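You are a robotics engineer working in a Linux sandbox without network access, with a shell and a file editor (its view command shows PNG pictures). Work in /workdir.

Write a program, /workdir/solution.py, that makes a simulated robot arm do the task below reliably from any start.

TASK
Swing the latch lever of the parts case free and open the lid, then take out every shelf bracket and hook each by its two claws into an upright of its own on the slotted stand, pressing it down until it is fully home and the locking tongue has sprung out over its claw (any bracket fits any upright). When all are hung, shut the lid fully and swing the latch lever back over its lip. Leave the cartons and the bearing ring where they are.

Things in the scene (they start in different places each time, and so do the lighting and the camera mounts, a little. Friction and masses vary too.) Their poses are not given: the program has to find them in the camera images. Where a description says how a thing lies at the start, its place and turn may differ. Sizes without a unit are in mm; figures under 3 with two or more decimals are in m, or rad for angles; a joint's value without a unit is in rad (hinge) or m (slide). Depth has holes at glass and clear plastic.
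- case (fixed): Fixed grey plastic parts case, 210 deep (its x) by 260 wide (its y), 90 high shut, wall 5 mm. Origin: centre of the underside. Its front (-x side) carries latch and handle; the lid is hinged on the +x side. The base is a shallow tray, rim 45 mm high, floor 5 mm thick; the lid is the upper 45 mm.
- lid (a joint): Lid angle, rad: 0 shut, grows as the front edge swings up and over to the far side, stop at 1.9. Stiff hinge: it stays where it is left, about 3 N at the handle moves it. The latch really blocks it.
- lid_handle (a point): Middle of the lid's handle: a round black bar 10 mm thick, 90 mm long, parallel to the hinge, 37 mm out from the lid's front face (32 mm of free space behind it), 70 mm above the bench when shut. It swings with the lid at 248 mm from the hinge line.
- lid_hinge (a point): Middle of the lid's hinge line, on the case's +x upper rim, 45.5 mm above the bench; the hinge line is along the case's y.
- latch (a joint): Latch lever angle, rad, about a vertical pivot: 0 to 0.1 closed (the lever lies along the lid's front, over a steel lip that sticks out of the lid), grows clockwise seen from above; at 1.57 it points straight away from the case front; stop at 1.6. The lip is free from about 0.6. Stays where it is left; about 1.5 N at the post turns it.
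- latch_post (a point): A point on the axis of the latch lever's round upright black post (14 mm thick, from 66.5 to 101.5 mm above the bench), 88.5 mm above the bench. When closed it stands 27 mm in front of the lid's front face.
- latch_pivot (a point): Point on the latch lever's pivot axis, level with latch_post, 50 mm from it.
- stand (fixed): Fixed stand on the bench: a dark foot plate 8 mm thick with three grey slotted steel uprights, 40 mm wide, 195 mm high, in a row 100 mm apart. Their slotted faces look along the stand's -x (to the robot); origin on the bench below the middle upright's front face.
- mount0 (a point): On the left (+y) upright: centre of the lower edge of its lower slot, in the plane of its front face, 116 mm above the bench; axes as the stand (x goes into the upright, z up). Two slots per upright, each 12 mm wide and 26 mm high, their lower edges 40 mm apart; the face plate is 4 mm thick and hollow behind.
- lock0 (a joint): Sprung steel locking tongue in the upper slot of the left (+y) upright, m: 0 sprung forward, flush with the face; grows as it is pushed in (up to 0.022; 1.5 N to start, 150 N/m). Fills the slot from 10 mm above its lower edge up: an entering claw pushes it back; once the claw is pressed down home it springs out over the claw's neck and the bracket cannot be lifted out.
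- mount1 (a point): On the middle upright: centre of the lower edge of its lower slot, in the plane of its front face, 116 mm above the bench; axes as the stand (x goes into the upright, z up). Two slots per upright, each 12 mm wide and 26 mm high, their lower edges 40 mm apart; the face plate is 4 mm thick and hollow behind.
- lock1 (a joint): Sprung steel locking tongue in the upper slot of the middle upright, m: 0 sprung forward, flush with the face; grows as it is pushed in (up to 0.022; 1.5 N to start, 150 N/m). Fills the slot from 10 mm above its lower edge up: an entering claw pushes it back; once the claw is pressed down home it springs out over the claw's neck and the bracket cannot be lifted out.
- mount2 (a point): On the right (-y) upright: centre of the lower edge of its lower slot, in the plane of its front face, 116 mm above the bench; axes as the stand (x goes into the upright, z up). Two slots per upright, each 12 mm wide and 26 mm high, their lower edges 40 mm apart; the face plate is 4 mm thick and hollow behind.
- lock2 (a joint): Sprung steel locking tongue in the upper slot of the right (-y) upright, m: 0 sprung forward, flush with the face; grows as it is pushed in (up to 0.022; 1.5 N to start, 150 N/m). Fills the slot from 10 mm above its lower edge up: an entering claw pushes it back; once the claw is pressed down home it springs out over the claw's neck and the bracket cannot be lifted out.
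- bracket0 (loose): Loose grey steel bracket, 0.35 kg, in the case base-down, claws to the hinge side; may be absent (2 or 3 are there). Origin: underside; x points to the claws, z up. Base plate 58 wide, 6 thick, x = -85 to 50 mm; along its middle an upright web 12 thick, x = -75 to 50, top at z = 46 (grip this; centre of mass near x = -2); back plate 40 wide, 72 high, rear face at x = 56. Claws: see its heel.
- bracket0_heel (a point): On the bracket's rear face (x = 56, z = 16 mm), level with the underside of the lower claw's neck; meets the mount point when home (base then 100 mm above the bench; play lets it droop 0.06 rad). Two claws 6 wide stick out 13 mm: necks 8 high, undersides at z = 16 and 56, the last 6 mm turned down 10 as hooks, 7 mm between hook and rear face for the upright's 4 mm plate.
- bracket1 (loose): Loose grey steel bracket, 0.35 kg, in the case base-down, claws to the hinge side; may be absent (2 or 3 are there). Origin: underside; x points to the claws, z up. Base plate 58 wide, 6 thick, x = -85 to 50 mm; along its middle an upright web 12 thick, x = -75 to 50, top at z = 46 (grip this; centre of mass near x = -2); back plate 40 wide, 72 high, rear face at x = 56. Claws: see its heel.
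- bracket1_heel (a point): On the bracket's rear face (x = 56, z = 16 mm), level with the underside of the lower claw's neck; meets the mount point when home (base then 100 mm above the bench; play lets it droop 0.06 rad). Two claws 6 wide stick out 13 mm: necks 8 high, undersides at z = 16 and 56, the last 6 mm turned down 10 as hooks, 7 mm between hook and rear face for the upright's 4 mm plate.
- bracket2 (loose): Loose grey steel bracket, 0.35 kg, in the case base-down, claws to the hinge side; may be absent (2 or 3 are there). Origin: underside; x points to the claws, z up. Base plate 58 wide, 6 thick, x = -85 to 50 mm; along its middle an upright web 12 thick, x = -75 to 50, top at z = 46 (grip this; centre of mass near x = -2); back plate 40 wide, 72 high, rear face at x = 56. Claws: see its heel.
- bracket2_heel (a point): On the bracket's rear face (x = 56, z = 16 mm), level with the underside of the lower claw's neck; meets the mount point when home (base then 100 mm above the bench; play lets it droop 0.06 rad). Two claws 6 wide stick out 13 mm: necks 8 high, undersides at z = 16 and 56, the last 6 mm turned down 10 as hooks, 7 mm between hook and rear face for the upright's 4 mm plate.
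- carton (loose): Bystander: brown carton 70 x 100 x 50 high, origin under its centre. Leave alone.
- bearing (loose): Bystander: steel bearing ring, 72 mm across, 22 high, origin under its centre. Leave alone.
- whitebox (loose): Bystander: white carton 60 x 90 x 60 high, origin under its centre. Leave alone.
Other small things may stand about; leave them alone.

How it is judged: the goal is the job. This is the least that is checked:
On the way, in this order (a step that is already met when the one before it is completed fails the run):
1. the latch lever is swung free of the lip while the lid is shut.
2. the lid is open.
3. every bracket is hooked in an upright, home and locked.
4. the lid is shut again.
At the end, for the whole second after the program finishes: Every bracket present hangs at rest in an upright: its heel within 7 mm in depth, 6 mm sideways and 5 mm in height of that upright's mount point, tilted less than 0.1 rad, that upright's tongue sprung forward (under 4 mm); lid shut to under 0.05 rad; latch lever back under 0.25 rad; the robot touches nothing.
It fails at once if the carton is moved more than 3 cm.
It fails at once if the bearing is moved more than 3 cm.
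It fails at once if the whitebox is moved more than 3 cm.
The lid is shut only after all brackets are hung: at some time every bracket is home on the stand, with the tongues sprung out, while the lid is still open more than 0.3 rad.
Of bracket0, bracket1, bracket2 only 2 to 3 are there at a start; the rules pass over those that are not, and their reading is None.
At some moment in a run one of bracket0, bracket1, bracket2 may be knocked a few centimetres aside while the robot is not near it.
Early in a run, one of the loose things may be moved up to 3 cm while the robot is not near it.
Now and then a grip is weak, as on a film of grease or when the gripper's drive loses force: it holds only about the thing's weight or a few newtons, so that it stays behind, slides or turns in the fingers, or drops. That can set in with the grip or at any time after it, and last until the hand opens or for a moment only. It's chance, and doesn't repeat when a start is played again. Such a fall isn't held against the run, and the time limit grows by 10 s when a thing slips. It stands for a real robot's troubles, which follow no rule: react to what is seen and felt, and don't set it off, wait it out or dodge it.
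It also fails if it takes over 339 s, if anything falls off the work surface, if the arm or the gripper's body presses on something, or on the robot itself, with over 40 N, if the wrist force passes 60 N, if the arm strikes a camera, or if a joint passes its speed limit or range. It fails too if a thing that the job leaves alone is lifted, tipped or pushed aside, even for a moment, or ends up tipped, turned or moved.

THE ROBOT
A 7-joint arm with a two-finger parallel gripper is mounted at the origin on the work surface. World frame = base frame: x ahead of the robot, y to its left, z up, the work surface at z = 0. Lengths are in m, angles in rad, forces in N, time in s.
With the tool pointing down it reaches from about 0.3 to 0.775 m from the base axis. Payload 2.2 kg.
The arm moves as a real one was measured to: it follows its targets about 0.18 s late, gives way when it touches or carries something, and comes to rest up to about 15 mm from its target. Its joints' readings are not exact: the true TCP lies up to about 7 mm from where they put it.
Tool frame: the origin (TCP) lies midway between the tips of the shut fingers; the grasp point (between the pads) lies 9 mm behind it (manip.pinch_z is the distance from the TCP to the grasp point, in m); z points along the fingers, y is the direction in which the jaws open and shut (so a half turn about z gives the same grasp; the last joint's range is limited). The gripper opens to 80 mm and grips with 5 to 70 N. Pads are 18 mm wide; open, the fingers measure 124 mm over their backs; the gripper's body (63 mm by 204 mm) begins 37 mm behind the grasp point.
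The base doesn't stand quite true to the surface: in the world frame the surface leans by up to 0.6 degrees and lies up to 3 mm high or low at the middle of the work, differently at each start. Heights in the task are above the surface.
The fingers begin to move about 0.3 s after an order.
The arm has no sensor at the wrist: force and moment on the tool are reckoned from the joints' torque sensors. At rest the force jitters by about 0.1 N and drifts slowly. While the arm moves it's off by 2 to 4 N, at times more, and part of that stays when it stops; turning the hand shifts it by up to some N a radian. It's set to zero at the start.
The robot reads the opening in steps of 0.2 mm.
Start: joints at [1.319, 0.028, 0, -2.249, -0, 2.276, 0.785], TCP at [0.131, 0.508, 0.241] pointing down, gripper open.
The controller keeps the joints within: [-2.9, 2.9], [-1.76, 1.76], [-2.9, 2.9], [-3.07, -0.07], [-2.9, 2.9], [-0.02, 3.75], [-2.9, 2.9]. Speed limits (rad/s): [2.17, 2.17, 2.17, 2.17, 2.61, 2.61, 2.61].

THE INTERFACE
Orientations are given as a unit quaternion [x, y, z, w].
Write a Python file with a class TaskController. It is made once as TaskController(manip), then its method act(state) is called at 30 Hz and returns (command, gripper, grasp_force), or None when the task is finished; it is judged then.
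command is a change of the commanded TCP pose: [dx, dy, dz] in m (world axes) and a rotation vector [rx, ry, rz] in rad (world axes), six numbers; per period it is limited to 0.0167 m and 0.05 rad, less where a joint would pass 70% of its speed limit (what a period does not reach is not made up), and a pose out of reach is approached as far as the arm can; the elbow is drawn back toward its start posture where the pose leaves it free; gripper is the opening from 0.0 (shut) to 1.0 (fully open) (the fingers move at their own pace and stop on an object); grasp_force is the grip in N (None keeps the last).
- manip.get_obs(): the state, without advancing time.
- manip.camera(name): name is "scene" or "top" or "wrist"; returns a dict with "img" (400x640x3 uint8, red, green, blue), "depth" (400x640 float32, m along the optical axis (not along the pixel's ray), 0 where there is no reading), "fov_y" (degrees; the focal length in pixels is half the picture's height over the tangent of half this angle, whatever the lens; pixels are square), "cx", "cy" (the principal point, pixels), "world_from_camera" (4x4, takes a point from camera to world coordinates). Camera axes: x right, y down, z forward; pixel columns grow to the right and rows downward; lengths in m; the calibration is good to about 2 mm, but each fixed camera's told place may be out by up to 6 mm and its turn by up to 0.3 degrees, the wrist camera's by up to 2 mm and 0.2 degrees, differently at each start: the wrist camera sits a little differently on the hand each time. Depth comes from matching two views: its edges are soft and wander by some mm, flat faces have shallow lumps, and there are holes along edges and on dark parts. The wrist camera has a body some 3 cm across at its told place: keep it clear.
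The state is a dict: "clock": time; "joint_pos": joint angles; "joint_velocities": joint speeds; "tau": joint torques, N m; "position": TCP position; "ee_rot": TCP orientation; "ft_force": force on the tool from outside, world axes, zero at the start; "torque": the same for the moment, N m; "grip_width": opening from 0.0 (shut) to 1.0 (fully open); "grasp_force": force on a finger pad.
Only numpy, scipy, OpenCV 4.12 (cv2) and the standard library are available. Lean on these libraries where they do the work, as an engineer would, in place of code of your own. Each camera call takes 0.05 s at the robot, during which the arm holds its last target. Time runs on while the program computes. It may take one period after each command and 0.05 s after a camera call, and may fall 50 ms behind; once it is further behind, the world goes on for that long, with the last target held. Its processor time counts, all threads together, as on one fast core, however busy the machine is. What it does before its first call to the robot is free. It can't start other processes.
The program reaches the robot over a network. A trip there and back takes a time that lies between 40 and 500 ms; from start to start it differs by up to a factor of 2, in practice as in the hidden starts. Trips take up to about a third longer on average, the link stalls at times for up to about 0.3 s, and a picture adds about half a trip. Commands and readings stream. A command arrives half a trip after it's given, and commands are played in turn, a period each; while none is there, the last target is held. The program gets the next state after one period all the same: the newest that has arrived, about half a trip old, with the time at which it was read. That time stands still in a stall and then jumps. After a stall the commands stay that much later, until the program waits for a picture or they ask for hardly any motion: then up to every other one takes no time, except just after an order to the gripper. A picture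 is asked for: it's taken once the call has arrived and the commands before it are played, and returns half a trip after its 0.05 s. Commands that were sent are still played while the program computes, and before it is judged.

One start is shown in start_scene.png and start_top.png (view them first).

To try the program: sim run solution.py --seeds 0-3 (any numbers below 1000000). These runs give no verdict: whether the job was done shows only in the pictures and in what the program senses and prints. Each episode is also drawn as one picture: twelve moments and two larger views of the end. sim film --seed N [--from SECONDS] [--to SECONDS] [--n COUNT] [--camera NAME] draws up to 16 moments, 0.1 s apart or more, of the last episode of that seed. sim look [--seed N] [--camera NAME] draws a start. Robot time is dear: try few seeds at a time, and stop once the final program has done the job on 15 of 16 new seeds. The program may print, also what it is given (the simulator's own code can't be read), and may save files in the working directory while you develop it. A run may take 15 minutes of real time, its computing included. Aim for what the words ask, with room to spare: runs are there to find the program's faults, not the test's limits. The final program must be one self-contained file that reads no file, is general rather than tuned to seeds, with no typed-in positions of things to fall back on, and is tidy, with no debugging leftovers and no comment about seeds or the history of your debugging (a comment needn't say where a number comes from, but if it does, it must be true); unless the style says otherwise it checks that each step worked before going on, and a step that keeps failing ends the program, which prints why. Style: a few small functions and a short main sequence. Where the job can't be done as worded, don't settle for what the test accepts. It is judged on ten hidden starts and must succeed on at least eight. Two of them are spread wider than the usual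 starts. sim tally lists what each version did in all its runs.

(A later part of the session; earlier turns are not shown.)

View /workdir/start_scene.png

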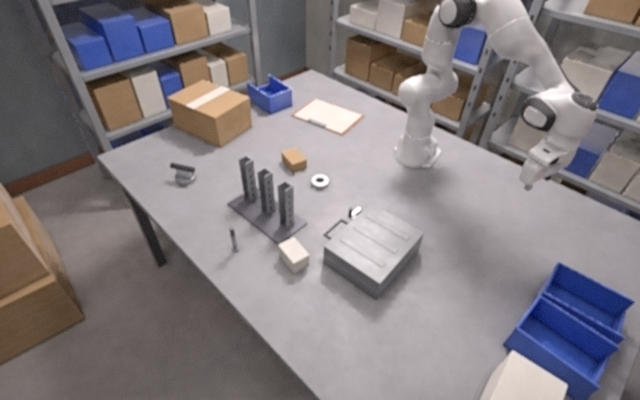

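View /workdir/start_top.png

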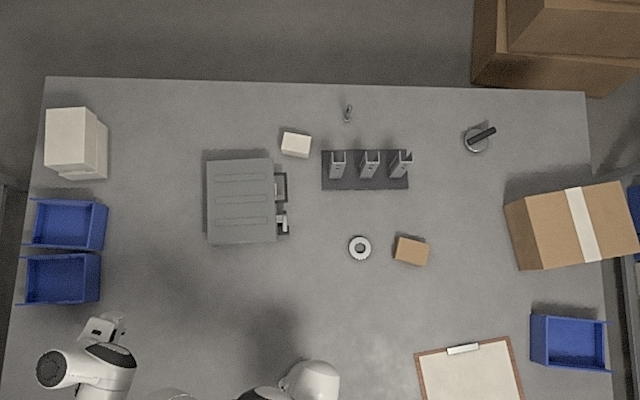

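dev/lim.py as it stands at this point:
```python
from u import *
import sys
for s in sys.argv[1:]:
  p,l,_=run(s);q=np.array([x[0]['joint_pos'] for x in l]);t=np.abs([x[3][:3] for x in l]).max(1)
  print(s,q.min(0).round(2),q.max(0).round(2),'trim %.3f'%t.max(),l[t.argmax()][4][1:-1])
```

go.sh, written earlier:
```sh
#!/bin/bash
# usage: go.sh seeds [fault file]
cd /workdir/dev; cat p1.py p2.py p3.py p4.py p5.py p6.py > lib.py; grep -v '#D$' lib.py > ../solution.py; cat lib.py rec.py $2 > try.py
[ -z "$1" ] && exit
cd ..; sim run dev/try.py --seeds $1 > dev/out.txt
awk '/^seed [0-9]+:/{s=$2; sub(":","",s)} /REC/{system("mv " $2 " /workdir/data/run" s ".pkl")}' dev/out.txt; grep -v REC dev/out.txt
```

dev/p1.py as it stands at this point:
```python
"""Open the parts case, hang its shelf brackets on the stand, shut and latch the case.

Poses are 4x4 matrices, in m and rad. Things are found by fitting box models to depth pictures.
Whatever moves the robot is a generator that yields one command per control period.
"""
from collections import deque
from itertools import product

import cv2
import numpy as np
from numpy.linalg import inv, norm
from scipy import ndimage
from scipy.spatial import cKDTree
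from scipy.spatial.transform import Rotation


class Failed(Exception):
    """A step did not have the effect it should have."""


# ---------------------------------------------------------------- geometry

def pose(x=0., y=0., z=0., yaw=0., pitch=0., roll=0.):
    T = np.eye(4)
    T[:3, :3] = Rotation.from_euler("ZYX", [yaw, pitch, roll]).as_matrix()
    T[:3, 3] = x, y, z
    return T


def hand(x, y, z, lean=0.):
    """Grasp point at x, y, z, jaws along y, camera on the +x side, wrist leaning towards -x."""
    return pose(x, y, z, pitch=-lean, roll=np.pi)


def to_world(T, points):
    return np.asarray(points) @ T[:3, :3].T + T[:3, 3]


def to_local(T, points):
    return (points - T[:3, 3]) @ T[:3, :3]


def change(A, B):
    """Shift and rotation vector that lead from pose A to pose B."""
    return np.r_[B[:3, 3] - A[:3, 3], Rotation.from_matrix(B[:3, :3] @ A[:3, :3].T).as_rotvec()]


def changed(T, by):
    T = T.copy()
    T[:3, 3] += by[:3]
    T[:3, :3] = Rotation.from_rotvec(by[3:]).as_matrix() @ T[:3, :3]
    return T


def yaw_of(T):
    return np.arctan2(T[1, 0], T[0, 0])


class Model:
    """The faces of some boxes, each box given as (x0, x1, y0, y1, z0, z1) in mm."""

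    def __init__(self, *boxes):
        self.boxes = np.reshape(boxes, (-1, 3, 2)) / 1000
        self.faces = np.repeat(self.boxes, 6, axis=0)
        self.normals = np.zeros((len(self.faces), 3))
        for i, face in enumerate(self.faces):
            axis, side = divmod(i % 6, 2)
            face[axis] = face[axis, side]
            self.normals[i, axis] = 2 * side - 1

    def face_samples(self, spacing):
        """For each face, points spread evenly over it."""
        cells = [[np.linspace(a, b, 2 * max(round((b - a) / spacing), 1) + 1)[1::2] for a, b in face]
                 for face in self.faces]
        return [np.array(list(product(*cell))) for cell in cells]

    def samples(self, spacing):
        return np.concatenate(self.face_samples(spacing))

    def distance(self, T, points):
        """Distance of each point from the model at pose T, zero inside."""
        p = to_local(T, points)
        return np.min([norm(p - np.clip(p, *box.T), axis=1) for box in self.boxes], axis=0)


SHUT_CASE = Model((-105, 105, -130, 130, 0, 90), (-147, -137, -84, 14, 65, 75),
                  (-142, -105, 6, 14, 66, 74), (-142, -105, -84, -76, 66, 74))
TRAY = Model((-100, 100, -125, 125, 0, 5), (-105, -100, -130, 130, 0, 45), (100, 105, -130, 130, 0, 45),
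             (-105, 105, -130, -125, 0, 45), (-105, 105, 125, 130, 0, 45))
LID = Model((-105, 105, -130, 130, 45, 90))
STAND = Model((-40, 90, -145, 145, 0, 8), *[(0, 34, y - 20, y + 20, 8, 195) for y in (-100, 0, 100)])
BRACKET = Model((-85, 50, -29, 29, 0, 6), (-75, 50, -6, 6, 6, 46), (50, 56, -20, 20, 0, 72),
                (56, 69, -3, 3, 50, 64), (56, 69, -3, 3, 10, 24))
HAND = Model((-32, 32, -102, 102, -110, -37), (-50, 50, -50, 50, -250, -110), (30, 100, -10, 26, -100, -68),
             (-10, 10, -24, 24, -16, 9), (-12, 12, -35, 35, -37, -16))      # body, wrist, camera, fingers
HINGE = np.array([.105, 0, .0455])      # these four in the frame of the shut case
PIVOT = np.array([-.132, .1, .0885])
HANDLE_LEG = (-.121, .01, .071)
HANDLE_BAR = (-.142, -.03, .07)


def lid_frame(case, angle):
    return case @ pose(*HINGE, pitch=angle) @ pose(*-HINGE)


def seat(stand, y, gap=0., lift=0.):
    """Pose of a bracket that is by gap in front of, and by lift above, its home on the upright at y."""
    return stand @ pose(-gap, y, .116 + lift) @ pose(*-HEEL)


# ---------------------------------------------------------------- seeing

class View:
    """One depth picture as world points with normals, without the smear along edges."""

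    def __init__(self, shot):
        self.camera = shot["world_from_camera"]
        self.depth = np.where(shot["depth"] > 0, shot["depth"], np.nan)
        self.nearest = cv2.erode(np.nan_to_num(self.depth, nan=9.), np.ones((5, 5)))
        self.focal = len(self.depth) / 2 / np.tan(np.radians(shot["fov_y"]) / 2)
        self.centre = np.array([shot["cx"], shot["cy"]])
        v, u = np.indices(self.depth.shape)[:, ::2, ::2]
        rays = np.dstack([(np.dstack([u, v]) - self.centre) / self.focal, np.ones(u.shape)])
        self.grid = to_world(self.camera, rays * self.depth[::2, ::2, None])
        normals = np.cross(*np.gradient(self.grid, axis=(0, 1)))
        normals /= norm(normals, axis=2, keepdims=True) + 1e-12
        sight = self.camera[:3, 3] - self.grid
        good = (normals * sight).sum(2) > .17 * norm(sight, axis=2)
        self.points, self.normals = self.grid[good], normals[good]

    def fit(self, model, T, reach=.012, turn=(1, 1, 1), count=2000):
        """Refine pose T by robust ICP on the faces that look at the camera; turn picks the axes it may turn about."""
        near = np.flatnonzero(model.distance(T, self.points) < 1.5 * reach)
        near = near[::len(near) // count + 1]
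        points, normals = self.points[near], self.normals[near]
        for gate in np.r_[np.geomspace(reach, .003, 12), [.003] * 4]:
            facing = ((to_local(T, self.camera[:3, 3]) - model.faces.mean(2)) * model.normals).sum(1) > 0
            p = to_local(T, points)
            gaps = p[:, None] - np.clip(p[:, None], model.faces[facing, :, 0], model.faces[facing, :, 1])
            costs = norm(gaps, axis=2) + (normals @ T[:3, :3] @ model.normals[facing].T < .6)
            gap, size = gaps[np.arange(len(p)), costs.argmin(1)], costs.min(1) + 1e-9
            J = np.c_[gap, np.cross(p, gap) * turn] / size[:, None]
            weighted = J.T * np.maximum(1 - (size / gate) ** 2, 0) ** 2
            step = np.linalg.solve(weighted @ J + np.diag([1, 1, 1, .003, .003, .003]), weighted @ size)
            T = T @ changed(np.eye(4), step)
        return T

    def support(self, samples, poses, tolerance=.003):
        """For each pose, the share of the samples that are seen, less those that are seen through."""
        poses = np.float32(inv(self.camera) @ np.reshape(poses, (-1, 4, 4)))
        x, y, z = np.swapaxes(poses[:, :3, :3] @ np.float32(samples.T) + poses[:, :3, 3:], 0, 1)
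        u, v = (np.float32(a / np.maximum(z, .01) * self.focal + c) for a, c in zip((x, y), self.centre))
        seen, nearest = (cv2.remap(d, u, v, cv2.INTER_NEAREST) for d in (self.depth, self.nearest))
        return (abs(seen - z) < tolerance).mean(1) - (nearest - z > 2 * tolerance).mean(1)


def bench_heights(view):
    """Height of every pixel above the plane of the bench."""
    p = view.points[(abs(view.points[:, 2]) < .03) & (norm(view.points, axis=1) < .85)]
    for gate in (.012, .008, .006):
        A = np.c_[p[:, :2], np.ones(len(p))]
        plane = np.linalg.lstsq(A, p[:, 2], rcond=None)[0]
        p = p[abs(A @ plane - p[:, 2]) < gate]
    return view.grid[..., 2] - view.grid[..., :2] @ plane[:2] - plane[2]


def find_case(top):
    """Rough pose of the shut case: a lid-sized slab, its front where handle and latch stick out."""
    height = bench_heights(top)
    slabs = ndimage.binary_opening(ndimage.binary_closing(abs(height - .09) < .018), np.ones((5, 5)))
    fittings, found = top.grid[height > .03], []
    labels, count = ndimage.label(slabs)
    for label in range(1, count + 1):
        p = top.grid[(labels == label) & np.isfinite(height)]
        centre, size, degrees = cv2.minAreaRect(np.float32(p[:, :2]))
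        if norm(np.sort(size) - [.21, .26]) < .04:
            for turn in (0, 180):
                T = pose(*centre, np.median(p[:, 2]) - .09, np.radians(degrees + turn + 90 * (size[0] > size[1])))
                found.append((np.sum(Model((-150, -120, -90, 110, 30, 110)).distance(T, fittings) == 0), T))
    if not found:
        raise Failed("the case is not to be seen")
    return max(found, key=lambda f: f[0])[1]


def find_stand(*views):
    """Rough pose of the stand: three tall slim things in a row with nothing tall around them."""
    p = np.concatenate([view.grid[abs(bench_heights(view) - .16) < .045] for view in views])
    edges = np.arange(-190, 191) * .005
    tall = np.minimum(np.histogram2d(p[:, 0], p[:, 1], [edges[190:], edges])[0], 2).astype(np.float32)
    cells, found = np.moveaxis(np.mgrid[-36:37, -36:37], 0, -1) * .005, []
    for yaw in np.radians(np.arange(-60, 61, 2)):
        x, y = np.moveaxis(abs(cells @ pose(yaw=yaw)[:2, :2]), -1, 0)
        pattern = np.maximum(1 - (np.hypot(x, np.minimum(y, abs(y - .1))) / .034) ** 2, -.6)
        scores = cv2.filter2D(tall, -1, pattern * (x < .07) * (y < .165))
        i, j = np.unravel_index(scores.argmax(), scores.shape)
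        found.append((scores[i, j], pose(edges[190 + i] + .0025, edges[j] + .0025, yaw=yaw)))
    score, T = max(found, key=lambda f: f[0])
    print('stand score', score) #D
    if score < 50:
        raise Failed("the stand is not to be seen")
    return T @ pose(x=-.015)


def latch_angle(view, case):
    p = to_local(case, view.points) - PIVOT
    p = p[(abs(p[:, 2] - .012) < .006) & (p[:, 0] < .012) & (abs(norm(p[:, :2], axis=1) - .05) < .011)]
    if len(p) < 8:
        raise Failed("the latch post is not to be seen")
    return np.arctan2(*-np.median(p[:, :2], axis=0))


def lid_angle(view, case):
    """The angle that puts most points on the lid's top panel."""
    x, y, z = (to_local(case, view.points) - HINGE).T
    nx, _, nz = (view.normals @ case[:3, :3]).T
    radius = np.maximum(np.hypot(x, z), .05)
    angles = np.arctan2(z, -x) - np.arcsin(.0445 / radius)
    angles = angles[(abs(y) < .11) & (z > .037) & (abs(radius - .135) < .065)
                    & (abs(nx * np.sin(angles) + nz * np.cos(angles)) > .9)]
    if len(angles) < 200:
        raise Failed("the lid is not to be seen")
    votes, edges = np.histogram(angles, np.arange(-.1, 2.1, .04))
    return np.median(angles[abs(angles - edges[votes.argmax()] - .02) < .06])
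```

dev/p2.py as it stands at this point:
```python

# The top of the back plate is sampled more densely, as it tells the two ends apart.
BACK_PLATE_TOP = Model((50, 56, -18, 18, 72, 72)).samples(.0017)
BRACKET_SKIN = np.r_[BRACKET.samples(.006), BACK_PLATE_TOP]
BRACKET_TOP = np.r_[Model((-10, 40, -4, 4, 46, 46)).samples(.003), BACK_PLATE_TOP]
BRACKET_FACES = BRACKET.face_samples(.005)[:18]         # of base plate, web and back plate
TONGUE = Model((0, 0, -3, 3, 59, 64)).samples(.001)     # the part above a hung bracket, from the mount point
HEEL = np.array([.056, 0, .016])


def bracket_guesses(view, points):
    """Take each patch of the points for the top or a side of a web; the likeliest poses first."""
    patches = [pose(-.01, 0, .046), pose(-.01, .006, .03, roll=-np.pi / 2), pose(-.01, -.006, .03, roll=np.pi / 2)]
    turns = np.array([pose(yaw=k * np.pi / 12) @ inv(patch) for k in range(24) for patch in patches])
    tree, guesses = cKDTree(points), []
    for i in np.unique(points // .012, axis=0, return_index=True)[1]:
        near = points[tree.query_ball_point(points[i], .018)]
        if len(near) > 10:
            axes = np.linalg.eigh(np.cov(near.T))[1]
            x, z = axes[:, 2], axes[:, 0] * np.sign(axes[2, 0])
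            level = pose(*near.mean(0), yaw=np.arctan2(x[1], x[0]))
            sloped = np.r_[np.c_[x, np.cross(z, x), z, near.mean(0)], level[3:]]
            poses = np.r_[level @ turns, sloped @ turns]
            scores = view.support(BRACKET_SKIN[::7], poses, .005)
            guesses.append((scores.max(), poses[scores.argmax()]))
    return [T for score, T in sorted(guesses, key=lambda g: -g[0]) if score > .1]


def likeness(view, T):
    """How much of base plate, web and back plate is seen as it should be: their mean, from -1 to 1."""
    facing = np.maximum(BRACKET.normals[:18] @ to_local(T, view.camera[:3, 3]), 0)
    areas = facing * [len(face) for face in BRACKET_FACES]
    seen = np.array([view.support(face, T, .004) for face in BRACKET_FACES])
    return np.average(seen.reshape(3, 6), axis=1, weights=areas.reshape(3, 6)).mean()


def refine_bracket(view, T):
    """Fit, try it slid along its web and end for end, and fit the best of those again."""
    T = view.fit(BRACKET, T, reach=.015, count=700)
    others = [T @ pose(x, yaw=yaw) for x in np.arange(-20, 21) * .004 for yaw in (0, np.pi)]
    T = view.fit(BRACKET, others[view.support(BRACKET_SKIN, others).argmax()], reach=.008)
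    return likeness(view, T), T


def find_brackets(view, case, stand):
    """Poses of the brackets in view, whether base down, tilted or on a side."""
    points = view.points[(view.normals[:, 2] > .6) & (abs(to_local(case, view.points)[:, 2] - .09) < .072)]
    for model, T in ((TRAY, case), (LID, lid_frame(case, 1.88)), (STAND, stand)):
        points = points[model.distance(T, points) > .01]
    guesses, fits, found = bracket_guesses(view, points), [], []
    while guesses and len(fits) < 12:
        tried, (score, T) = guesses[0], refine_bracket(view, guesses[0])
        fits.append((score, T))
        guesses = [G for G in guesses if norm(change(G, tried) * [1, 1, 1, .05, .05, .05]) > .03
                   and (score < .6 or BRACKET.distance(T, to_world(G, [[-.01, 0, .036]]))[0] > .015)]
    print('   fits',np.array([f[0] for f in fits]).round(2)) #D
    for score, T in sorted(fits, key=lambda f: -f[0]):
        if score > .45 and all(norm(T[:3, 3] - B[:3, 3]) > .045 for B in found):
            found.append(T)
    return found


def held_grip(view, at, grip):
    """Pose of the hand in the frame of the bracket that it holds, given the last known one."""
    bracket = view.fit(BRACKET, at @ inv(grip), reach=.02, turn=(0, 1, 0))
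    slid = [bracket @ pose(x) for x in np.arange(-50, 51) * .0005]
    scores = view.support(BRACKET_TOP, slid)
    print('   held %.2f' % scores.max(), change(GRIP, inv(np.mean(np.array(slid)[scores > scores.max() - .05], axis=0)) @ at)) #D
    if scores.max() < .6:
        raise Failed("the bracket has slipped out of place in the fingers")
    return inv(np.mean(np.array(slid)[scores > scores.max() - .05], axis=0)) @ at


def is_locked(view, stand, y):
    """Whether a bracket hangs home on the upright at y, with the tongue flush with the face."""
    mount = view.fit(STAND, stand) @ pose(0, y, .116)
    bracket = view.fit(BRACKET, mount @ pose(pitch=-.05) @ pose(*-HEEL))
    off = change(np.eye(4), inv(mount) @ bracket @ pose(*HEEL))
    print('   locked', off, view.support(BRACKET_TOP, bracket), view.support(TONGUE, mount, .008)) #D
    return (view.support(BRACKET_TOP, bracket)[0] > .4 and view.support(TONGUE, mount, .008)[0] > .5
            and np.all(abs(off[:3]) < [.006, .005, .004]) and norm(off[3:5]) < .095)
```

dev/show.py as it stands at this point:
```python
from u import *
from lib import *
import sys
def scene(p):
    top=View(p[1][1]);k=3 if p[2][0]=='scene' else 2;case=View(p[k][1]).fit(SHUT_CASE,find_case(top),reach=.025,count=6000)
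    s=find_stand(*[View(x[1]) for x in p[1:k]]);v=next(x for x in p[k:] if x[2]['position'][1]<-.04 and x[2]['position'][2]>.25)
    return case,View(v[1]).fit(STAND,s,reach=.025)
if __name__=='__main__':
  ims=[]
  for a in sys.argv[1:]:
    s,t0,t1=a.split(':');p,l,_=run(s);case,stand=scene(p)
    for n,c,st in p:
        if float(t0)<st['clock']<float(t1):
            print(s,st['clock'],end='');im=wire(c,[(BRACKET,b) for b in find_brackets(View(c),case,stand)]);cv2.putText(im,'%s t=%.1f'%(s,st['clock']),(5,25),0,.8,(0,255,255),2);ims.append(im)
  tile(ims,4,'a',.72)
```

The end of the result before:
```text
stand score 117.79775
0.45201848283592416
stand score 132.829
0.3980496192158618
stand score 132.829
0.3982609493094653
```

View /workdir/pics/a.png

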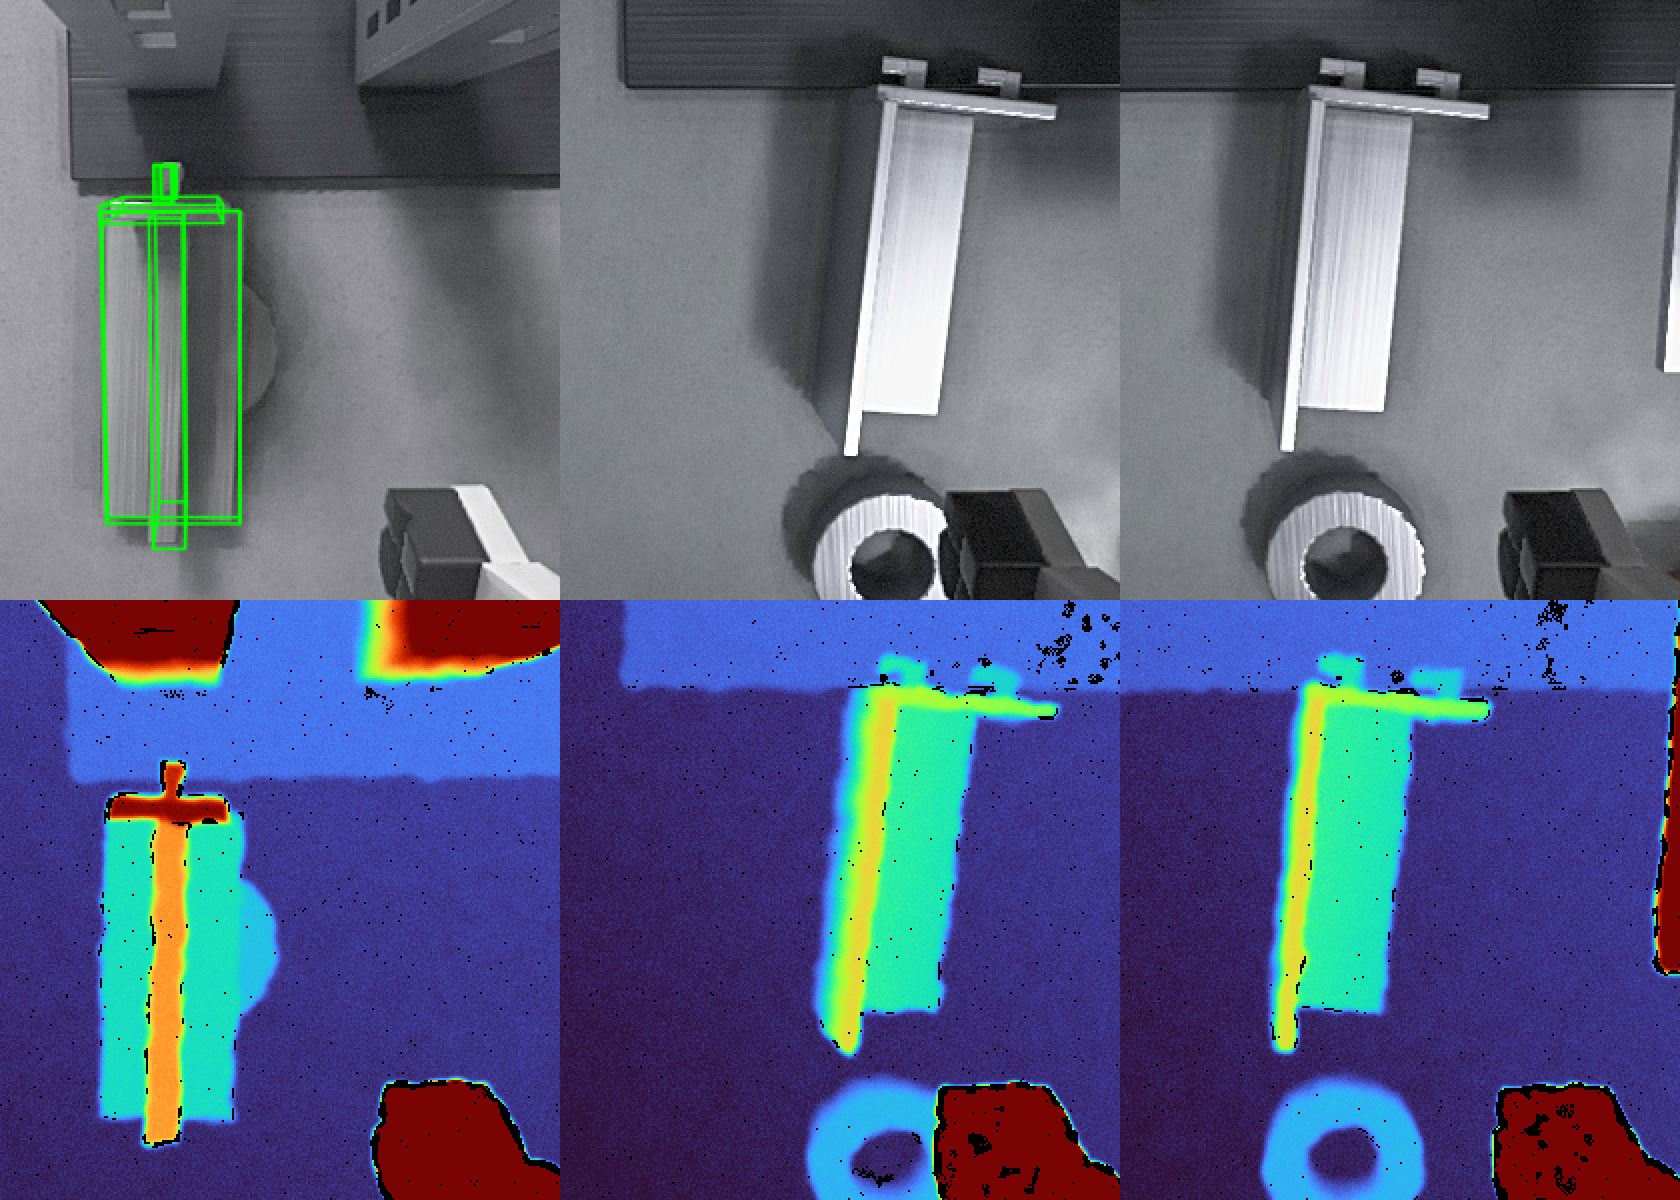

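```bash
cd /workdir/dev; python3 - <<'E'
def cut(s,a,b,new): i=s.index(a);j=s.index(b,i) if b else len(s);return s[:i]+new+s[j:]
s=open('p1.py').read()
s=s.replace("        self.focal =","        self.farthest = cv2.dilate(shot[\"depth\"], np.ones((5, 5)))\n        self.focal =")
s=cut(s,'    def support','def bench_heights','''    def support(self, samples, poses, tolerance=.003, loose=False):
        """For each pose, the share of the samples that are seen, less those that are seen through.

        If loose, a sample may be two pixels off, as the edges in a depth picture wander."""
        poses = np.float32(inv(self.camera) @ np.reshape(poses, (-1, 4, 4)))
        x, y, z = np.swapaxes(poses[:, :3, :3] @ np.float32(samples.T) + poses[:, :3, 3:], 0, 1)
        u, v = (np.float32(a / np.maximum(z, .01) * self.focal + c) for a, c in zip((x, y), self.centre))
        exact, near, far = (cv2.remap(d, u, v, cv2.INTER_NEAREST) - z
                            for d in (self.depth, self.nearest, self.farthest))
        seen = (near < tolerance) & (far > -tolerance) if loose else abs(exact) < tolerance
        return seen.mean(1) - (near > 2 * tolerance).mean(1)


''')
open('p1.py','w').write(s)
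s=open('p2.py').read()
s=s.replace("poses, .005)","poses, .005, loose=True)").replace("T, .004)","T, loose=True)")
s=cut(s,'def refine_bracket','def find_brackets','''def refine_bracket(view, T):
    """Fit, try it slid along its web, end for end and shifted across, and fit the best of those again."""
    T = view.fit(BRACKET, T, reach=.015, count=700)
    for tries in (SLIDES, SHIFTS):
        T = T @ tries[view.support(BRACKET_SKIN, T @ tries, loose=True).argmax()]
    T = view.fit(BRACKET, T, reach=.006)
    return likeness(view, T), T


''')
s=s.replace("HEEL =","""SLIDES = np.array([pose(k * .004, yaw=yaw) for k in range(-20, 21) for yaw in (0, np.pi)])
SHIFTS = np.array([pose(z=k * .002, pitch=m * .04) for k in range(-6, 7) for m in range(-4, 5)])
HEEL =""")
open('p2.py','w').write(s)
E
./go.sh; sed -i 's/s=find_stand(\*\[View(x\[1\]) for x in p\[1:k\]\])/s=find_stand(*[View(x[1]) for x in p[1:k]]*(4-k)**2)/' show.py; sed -i 's/score < 50/score < 10/' lib.py; python3 show.py F7:108:116 F8:106:117 F9:72:79 F9:95:112 F4:112:141 F6:64:102 F3:65:85 F3:132:139
```

View /workdir/pics/a.png

```text
stand score 117.79775
F7 110.2083   fits [0.83 0.1  0.21 0.11 0.18 0.18 0.2  0.08 0.25]
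F7 112.0667   fits [0.58 0.38 0.32 0.36 0.09 0.58 0.12 0.09 0.58 0.58 0.14 0.06]
F7 114.3417   fits [0.76 0.12 0.17 0.1  0.22 0.12 0.06 0.15 0.13 0.12]
stand score 132.829
F8 108.8917   fits [-0.05  0.17  0.19  0.87  0.4   0.41  0.15  0.02  0.12  0.14  0.13 -0.06]
F8 111.05   fits [ 0.83  0.13  0.25  0.33 -0.13  0.33 -0.08  0.03 -0.34]
F8 113.5167   fits [ 0.14  0.67  0.07  0.91 -0.04  0.16  0.36  0.36  0.01 -0.   -0.08 -0.09]
F8 116.225   fits [ 0.04  0.32  0.08 -0.01  0.11  0.09  0.32  0.32 -0.  ]
stand score 108.87434
F9 75.2583   fits [0.1  0.77 0.03 0.07 0.02 0.15 0.02 0.12]
F9 77.4583   fits [0.77 0.33 0.06 0.03]
stand score 108.87434
F9 98.6083   fits [ 0.25  0.81  0.45  0.23  0.46 -0.15  0.14  0.1 ]
F9 102.7333   fits [0.75 0.36 0.1  0.11 0.22]
F9 106.9167   fits [0.8  0.28 0.16 0.45 0.2  0.07 0.04 0.12 0.05]
F9 111.0333   fits [ 0.09  0.61  0.26 -0.02  0.    0.    0.05  0.05]
stand score 48.41333
F4 113.2917   fits [0.77 0.67 0.24 0.16 0.17 0.31 0.22 0.27 0.14 0.24 0.37 0.17]
F4 116.75   fits [ 0.78  0.51  0.15  0.51  0.17  0.19 -0.13  0.24  0.14  0.33  0.16  0.21]
F4 134.9583   fits [0.77 0.66 0.19 0.1  0.09 0.13 0.07 0.25 0.11 0.31 0.21 0.16]
F4 140.1917   fits [ 0.87  0.54  0.21  0.54  0.05  0.2   0.26  0.14  0.07 -0.12  0.29  0.16]
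stand score 58.744225
F6 65.1833   fits [0.06 0.83 0.13 0.09 0.18 0.17 0.19 0.25 0.07]
F6 68.2583   fits [0.11 0.82 0.27 0.2  0.18 0.3  0.11 0.21 0.26 0.29 0.27]
F6 90.2417   fits [ 0.82  0.17  0.16  0.15 -0.1   0.16  0.03 -0.03  0.12  0.16  0.03  0.17]
F6 93.25   fits [0.83 0.07 0.05 0.08 0.08 0.08 0.11 0.06 0.16 0.11 0.12]
F6 97.85   fits [0.2  0.18 0.1  0.15 0.9  0.27 0.27 0.03]
F6 101.1917   fits [ 0.16  0.07  0.78  0.17 -0.03  0.11  0.05  0.22  0.17 -0.06 -0.2 ]
stand score 98.13783
F3 66.75   fits [0.87]
F3 68.65   fits [ 0.07  0.46  0.19  0.3   0.47  0.09  0.11  0.07  0.13 -0.05  0.07  0.03]
F3 72.1   fits []
F3 75.25   fits [0.3  0.09 0.23 0.21 0.3  0.14 0.24 0.18 0.31 0.23 0.11 0.19]
F3 78.65   fits [0.27 0.24 0.16 0.3 ]
F3 82.9167   fits [0.88 0.82 0.25 0.04 0.03 0.22 0.18 0.11 0.24]
stand score 98.13783
F3 134.1667   fits [0.82 0.16 0.2  0.16 0.13 0.32 0.12 0.14 0.14 0.18 0.28 0.12]
F3 137.7333   fits [ 0.79  0.14 -0.08  0.08  0.14  0.18  0.19  0.18  0.16 -0.05  0.16  0.14]
```

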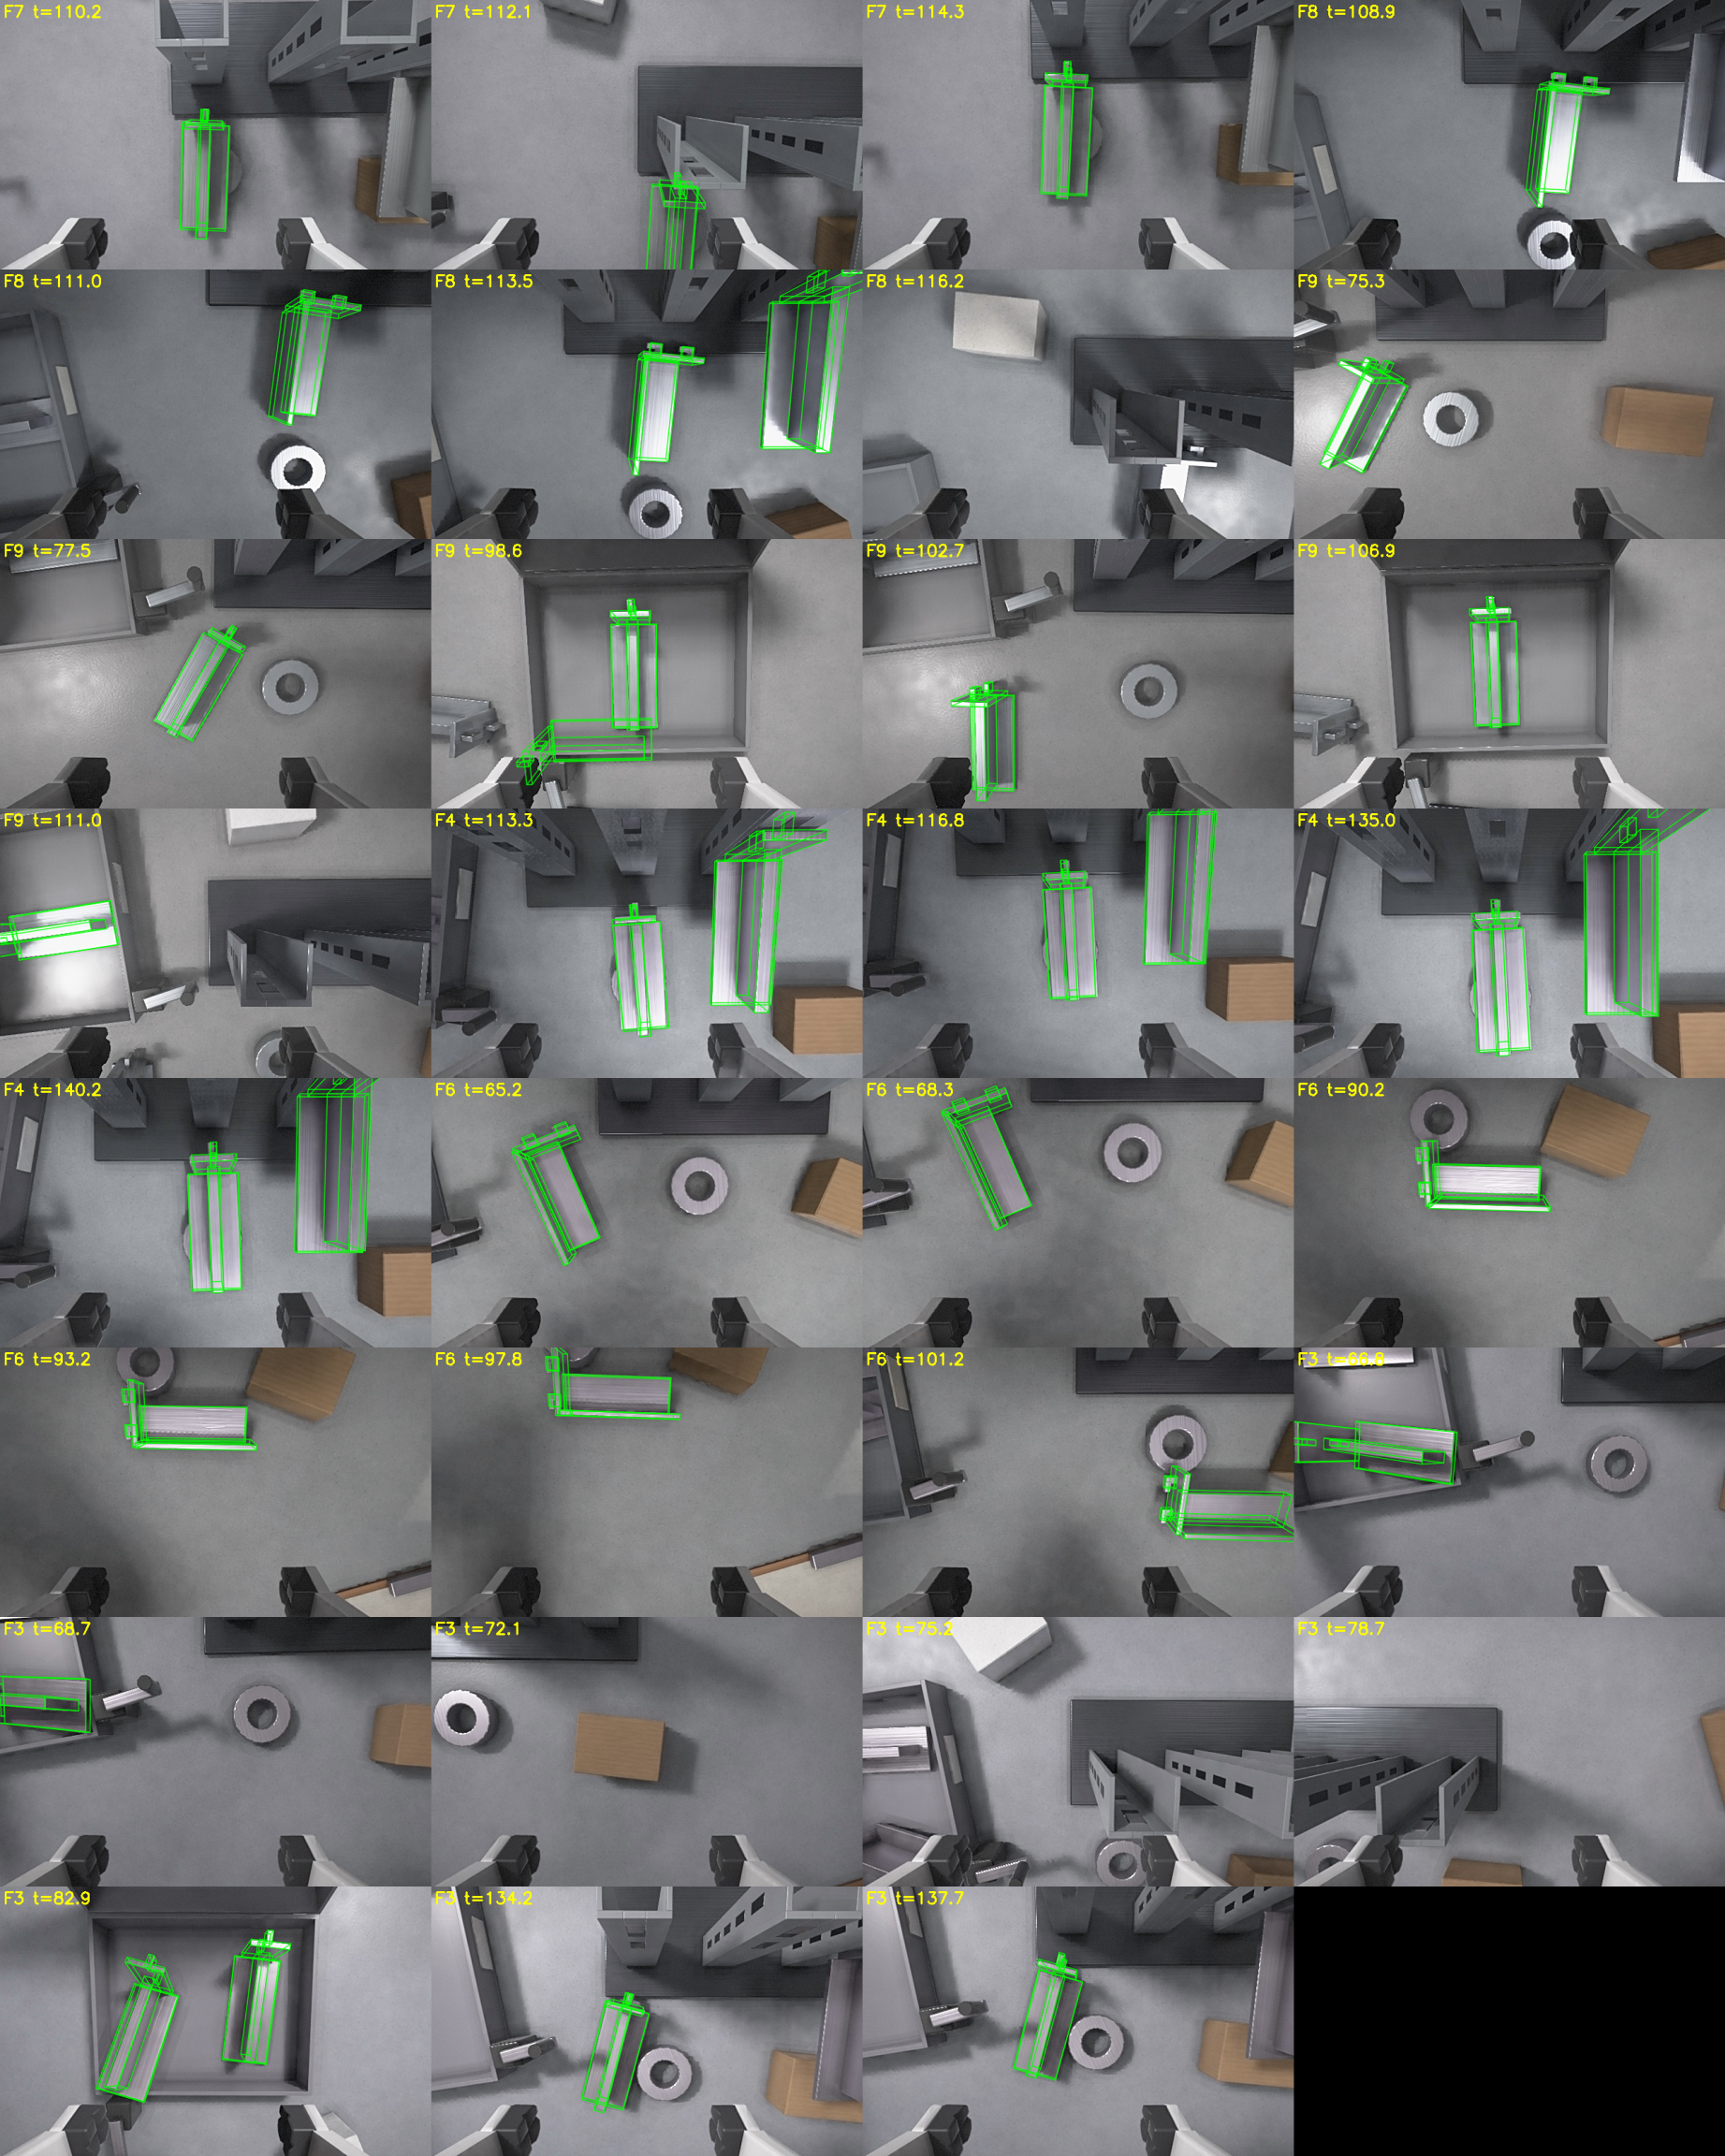

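```bash
cd /workdir/dev; sed -i 's/score > .45/score > .6/; s/score < .6 or/score < .7 or/' p2.py
cat > fault2.py <<'E'

import random as _r
_R=_r.Random(_t.time_ns())
_carry=carry; _n=[0]
def carry(arm, stand, y, hung):
    _n[0]+=1
    if _n[0]==1:
        P=pose(.30,.05,.11,yaw=_R.uniform(1,2),roll=-1.25) if 0 else pose(.27,.27,.115,yaw=_R.uniform(.4,1.2),roll=_R.choice([-1.2,1.2]))
        yield from arm.travel(pose(.3,.25,.3,yaw=.8)@GRIP,.33)
        yield from arm.go(pose(z=.15)@P@GRIP,P@GRIP,within=.02)
        print('INJECT side'); arm.holding=False; arm.push=np.zeros(3); yield from arm.jaws(.08); yield from arm.move(arm.goal@pose(z=-.05))
        raise Failed('injected')
    return (yield from _carry(arm, stand, y, hung))
_F=dict(on=False,done=False,t0=None,dt=_R.uniform(0,4))
def FAULT(s,st,names,r):
    fn=[n.split(':')[0] for n in names];F=_F
    if _n[0]==3 and 'hook' in fn and not F['done']: F['on']=F['done']=True; print('INJECT weak',st['clock'])
    if r[1]>0: F['on']=False
    return (r[0],r[1],1.5) if F['on'] else r
E
./go.sh 11-14 fault2.py | grep -vE "latch|lid |pick .0.[5-9]|stand "; python3 lim.py 11 12 13 14
```

```text
seed 11: ran (207.16 s, 4.31 s of it while the program computed)
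  peaks (forces smoothed over 0.04 s; joint_speed as a share of its limit): {'wrist_N': 40.09, 'joint_speed': 0.69}
  printed:
       fits [0.91 0.84 0.34 0.16 0.22 0.19 0.15 0.4  0.1  0.11]
       bracket [-0.0175  0.4887  0.0133 -0.0002 -0.0152  1.436 ] grip [0. 0. 0. 0. 0. 0.] 47.2
    INJECT side
    Trouble: injected
       fits [0.77 0.38 0.07 0.11 0.1  0.09]
       bracket [-0.34    0.5158  0.0123  0.0297 -0.0149  0.9067] grip [0. 0. 0. 0. 0. 0.] 68.925
       held 0.79 [ 0.0018 -0.0006  0.0017  0.      0.0015 -0.    ]
    Trouble: the hand ran into something
    Trouble: the hand ran into something
       fits [ 0.8   0.22 -0.01]
       bracket [-0.1748  0.2771  0.0059  0.0039 -0.0164  0.9745] grip [ 0.      0.      0.     -0.9284  0.      3.0013] 90.3167
       place [-0.2248  0.1021  0.001   0.      0.      0.8   ]
       fits [0.79]
       bracket [-0.2221  0.0983  0.0018 -0.0045 -0.0084  0.7999] grip [0. 0. 0. 0. 0. 0.] 117.225
       held 0.85 [-0.0023 -0.0007  0.001  -0.      0.0039  0.    ]
       held 0.83 [-0.0023 -0.0006  0.0011  0.      0.0047  0.    ]
    INJECT weak 132.4583
       held 0.83 [-0.0025 -0.0006  0.0013  0.      0.0319  0.    ]
       pushed [0.0016 0.0002 0.0138] 137.5167
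       locked [-0.0011  0.0023  0.0001  0.0192 -0.0555  0.0008] [0.8056] [1.]
       fits [0.84 0.32 0.12 0.09 0.18 0.2  0.45 0.15 0.32]
       bracket [ 0.0765  0.4873  0.0144  0.0076 -0.012   1.3752] grip [0. 0. 0. 0. 0. 0.] 147.025
       held 0.84 [-0.0004 -0.001   0.0018  0.      0.0037 -0.    ]
       held 0.84 [-0.0002 -0.0005  0.0017  0.      0.0014 -0.    ]
       held 0.85 [-0.0005 -0.0006  0.0018 -0.      0.0094 -0.    ]
       pushed [ 0.0007 -0.0007  0.0138] 164.2167
       locked [-0.0011  0.0014  0.0002  0.004  -0.0579  0.    ] [0.8444] [0.9512]
seed 12: ran (188.66 s, 2.38 s of it while the program computed)
  peaks (forces smoothed over 0.04 s; joint_speed as a share of its limit): {'wrist_N': 13.45, 'joint_speed': 0.7}
  printed:
       fits [ 0.88  0.79  0.24  0.87  0.51 -0.03 -0.56  0.1   0.51]
       bracket [-0.2169  0.5997  0.0131 -0.0068 -0.0184  1.5707] grip [0. 0. 0. 0. 0. 0.] 46.5667
    INJECT side
    Trouble: injected
       fits [0.8  0.29]
       bracket [-0.432   0.5455  0.0117  0.0224 -0.0195  1.261 ] grip [0. 0. 0. 0. 0. 0.] 67.1917
       held 0.83 [ 0.0043 -0.001   0.002  -0.     -0.011   0.    ]
       held 0.83 [ 0.0042 -0.0011  0.0021 -0.     -0.0104  0.    ]
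       held 0.78 [ 0.0036 -0.0012  0.002  -0.     -0.0054  0.    ]
       pushed [ 0.0011 -0.0001  0.0142] 91.3333
       locked [-0.0012  0.001  -0.0003  0.0208 -0.0551  0.0021] [0.8556] [1.]
       fits [ 0.82  0.88  0.23  0.17 -0.13]
       bracket [-0.0923  0.6027  0.014   0.0066 -0.0044  1.6709] grip [0. 0. 0. 0. 0. 0.] 101.4167
       held 0.74 [-0.0022 -0.0013  0.0021  0.     -0.0013 -0.    ]
       held 0.78 [-0.0023 -0.0014  0.0021  0.      0.0003 -0.    ]
    INJECT weak 113.45
       held 0.88 [-0.0028 -0.0014  0.0027  0.      0.0198 -0.    ]
       pushed [ 0.001  -0.0008  0.0129] 117.8833
       locked [-0.001   0.0018 -0.0003  0.0176 -0.0545  0.0021] [0.6694] [1.]
       fits [ 0.82  0.48  0.23  0.15 -0.02  0.08]
       bracket [-0.1514  0.5875  0.0135  0.0028 -0.0118  1.5974] grip [0. 0. 0. 0. 0. 0.] 127.1667
       held 0.84 [-0.0014 -0.0013  0.0022  0.     -0.0053 -0.    ]
       held 0.83 [-0.0011 -0.0014  0.0022 -0.     -0.0047 -0.    ]
       held 0.89 [-0.0014 -0.0017  0.0022 -0.      0.002  -0.    ]
       pushed [0.0005 0.0002 0.014 ] 144.15
       locked [-0.001   0.0029 -0.0002  0.0182 -0.0553 -0.0004] [0.7222] [1.]
seed 13: ran (94.73 s, 1.39 s of it while the program computed)
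  peaks (forces smoothed over 0.04 s; joint_speed as a share of its limit): {'wrist_N': 13.06, 'joint_speed': 0.71}
  printed:
       fits [ 0.06  0.85  0.87 -0.02  0.27]
       bracket [-0.1556  0.3009  0.008   0.001  -0.0061  1.5353] grip [0. 0. 0. 0. 0. 0.] 49.6333
    INJECT side
    Trouble: injected
       fits [ 0.82  0.14  0.06  0.18  0.03 -0.03  0.1   0.01  0.01]
       bracket [-0.4477  0.3194  0.009   0.0068 -0.0112  1.1295] grip [0. 0. 0. 0. 0. 0.] 72.4083
    Trouble: the bracket is not in the fingers
    Stopped: the hand does not get to where it is sent
seed 14: ran (170.67 s, 2.42 s of it while the program computed)
  peaks (forces smoothed over 0.04 s; joint_speed as a share of its limit): {'wrist_N': 13.88, 'joint_speed': 0.71}
  printed:
       fits [0.87 0.81 0.14 0.08 0.43 0.11 0.06]
       bracket [0.0261 0.4889 0.0091 0.0059 0.004  1.7649] grip [0. 0. 0. 0. 0. 0.] 49.9167
    INJECT side
    Trouble: injected
       fits [ 0.81  0.34  0.5   0.13  0.2   0.5   0.52  0.15 -0.09  0.37  0.65  0.36]
       bracket [-0.2546  0.406   0.008   0.0231 -0.0092  0.5263] grip [0. 0. 0. 0. 0. 0.] 72.5417
       held 0.83 [ 0.0019 -0.0011  0.0016 -0.      0.0011  0.    ]
       held 0.83 [ 0.0019 -0.0008  0.0016 -0.     -0.0007  0.    ]
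       held 0.85 [ 0.0017 -0.001   0.0016 -0.      0.0074  0.    ]
       pushed [0.0005 0.0001 0.0138] 96.4333
       locked [-0.0011 -0.0023 -0.      0.0036 -0.0576  0.001 ] [0.8194] [1.]
       fits [ 0.82  0.15  0.35  0.1   0.16 -0.05]
       bracket [-0.1046  0.442   0.0082 -0.007  -0.0133  1.6989] grip [0. 0. 0. 0. 0. 0.] 106.1583
       held 0.83 [ 0.0016 -0.0011  0.0065 -0.      0.0005  0.    ]
       held 0.79 [ 0.0015 -0.001   0.0065 -0.     -0.0021  0.    ]
    INJECT weak 119.0917
       held 0.87 [ 0.0024 -0.0012  0.0069 -0.      0.0263  0.    ]
       pushed [0.0005 0.0011 0.0135] 124.6417
       locked [-0.0013  0.004  -0.0002  0.005  -0.0555 -0.0104] [0.7972] [1.]
seed 11 drawn, picture: /workdir/pics/film_109_11.png
seed 12 drawn, picture: /workdir/pics/film_109_12.png
seed 13 drawn, picture: /workdir/pics/film_109_13.png
seed 14 drawn, picture: /workdir/pics/film_109_14.png
4 run
11 [-1.62 -0.83 -2.21 -3.03 -1.27  1.44 -0.98] [ 1.63  0.79  2.37 -1.31  1.82  3.66  2.78] trim 0.068 ['shut_lid:574', 'attempt:462', 'press_lid:548', 'go:435']
12 [-0.84 -0.85 -0.61 -2.9  -0.66  1.48 -1.21] [ 1.62  0.78  2.04 -1.25  2.04  3.16  2.07] trim 0.021 ['hang_all:806', 'hang:783', 'attempt:462', 'try_hanging:764', 'pick:676', 'go:426']
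13 [-0.13 -0.69 -0.6  -2.93 -0.5   1.53 -1.18] [ 1.57  0.62  0.83 -1.52  2.06  3.16  2.05] trim 0.040 ['hang_all:806', 'hang:788', 'search:649', 'view_down:632', 'travel:456', 'go:435']
14 [-0.62 -0.83 -0.44 -2.96 -2.12  1.61 -0.98] [ 1.32  0.73  2.01 -1.51  0.86  3.15  2.83] trim 0.050 ['hang_all:806', 'hang:783', 'attempt:462', 'try_hanging:766', 'hook:722']
```

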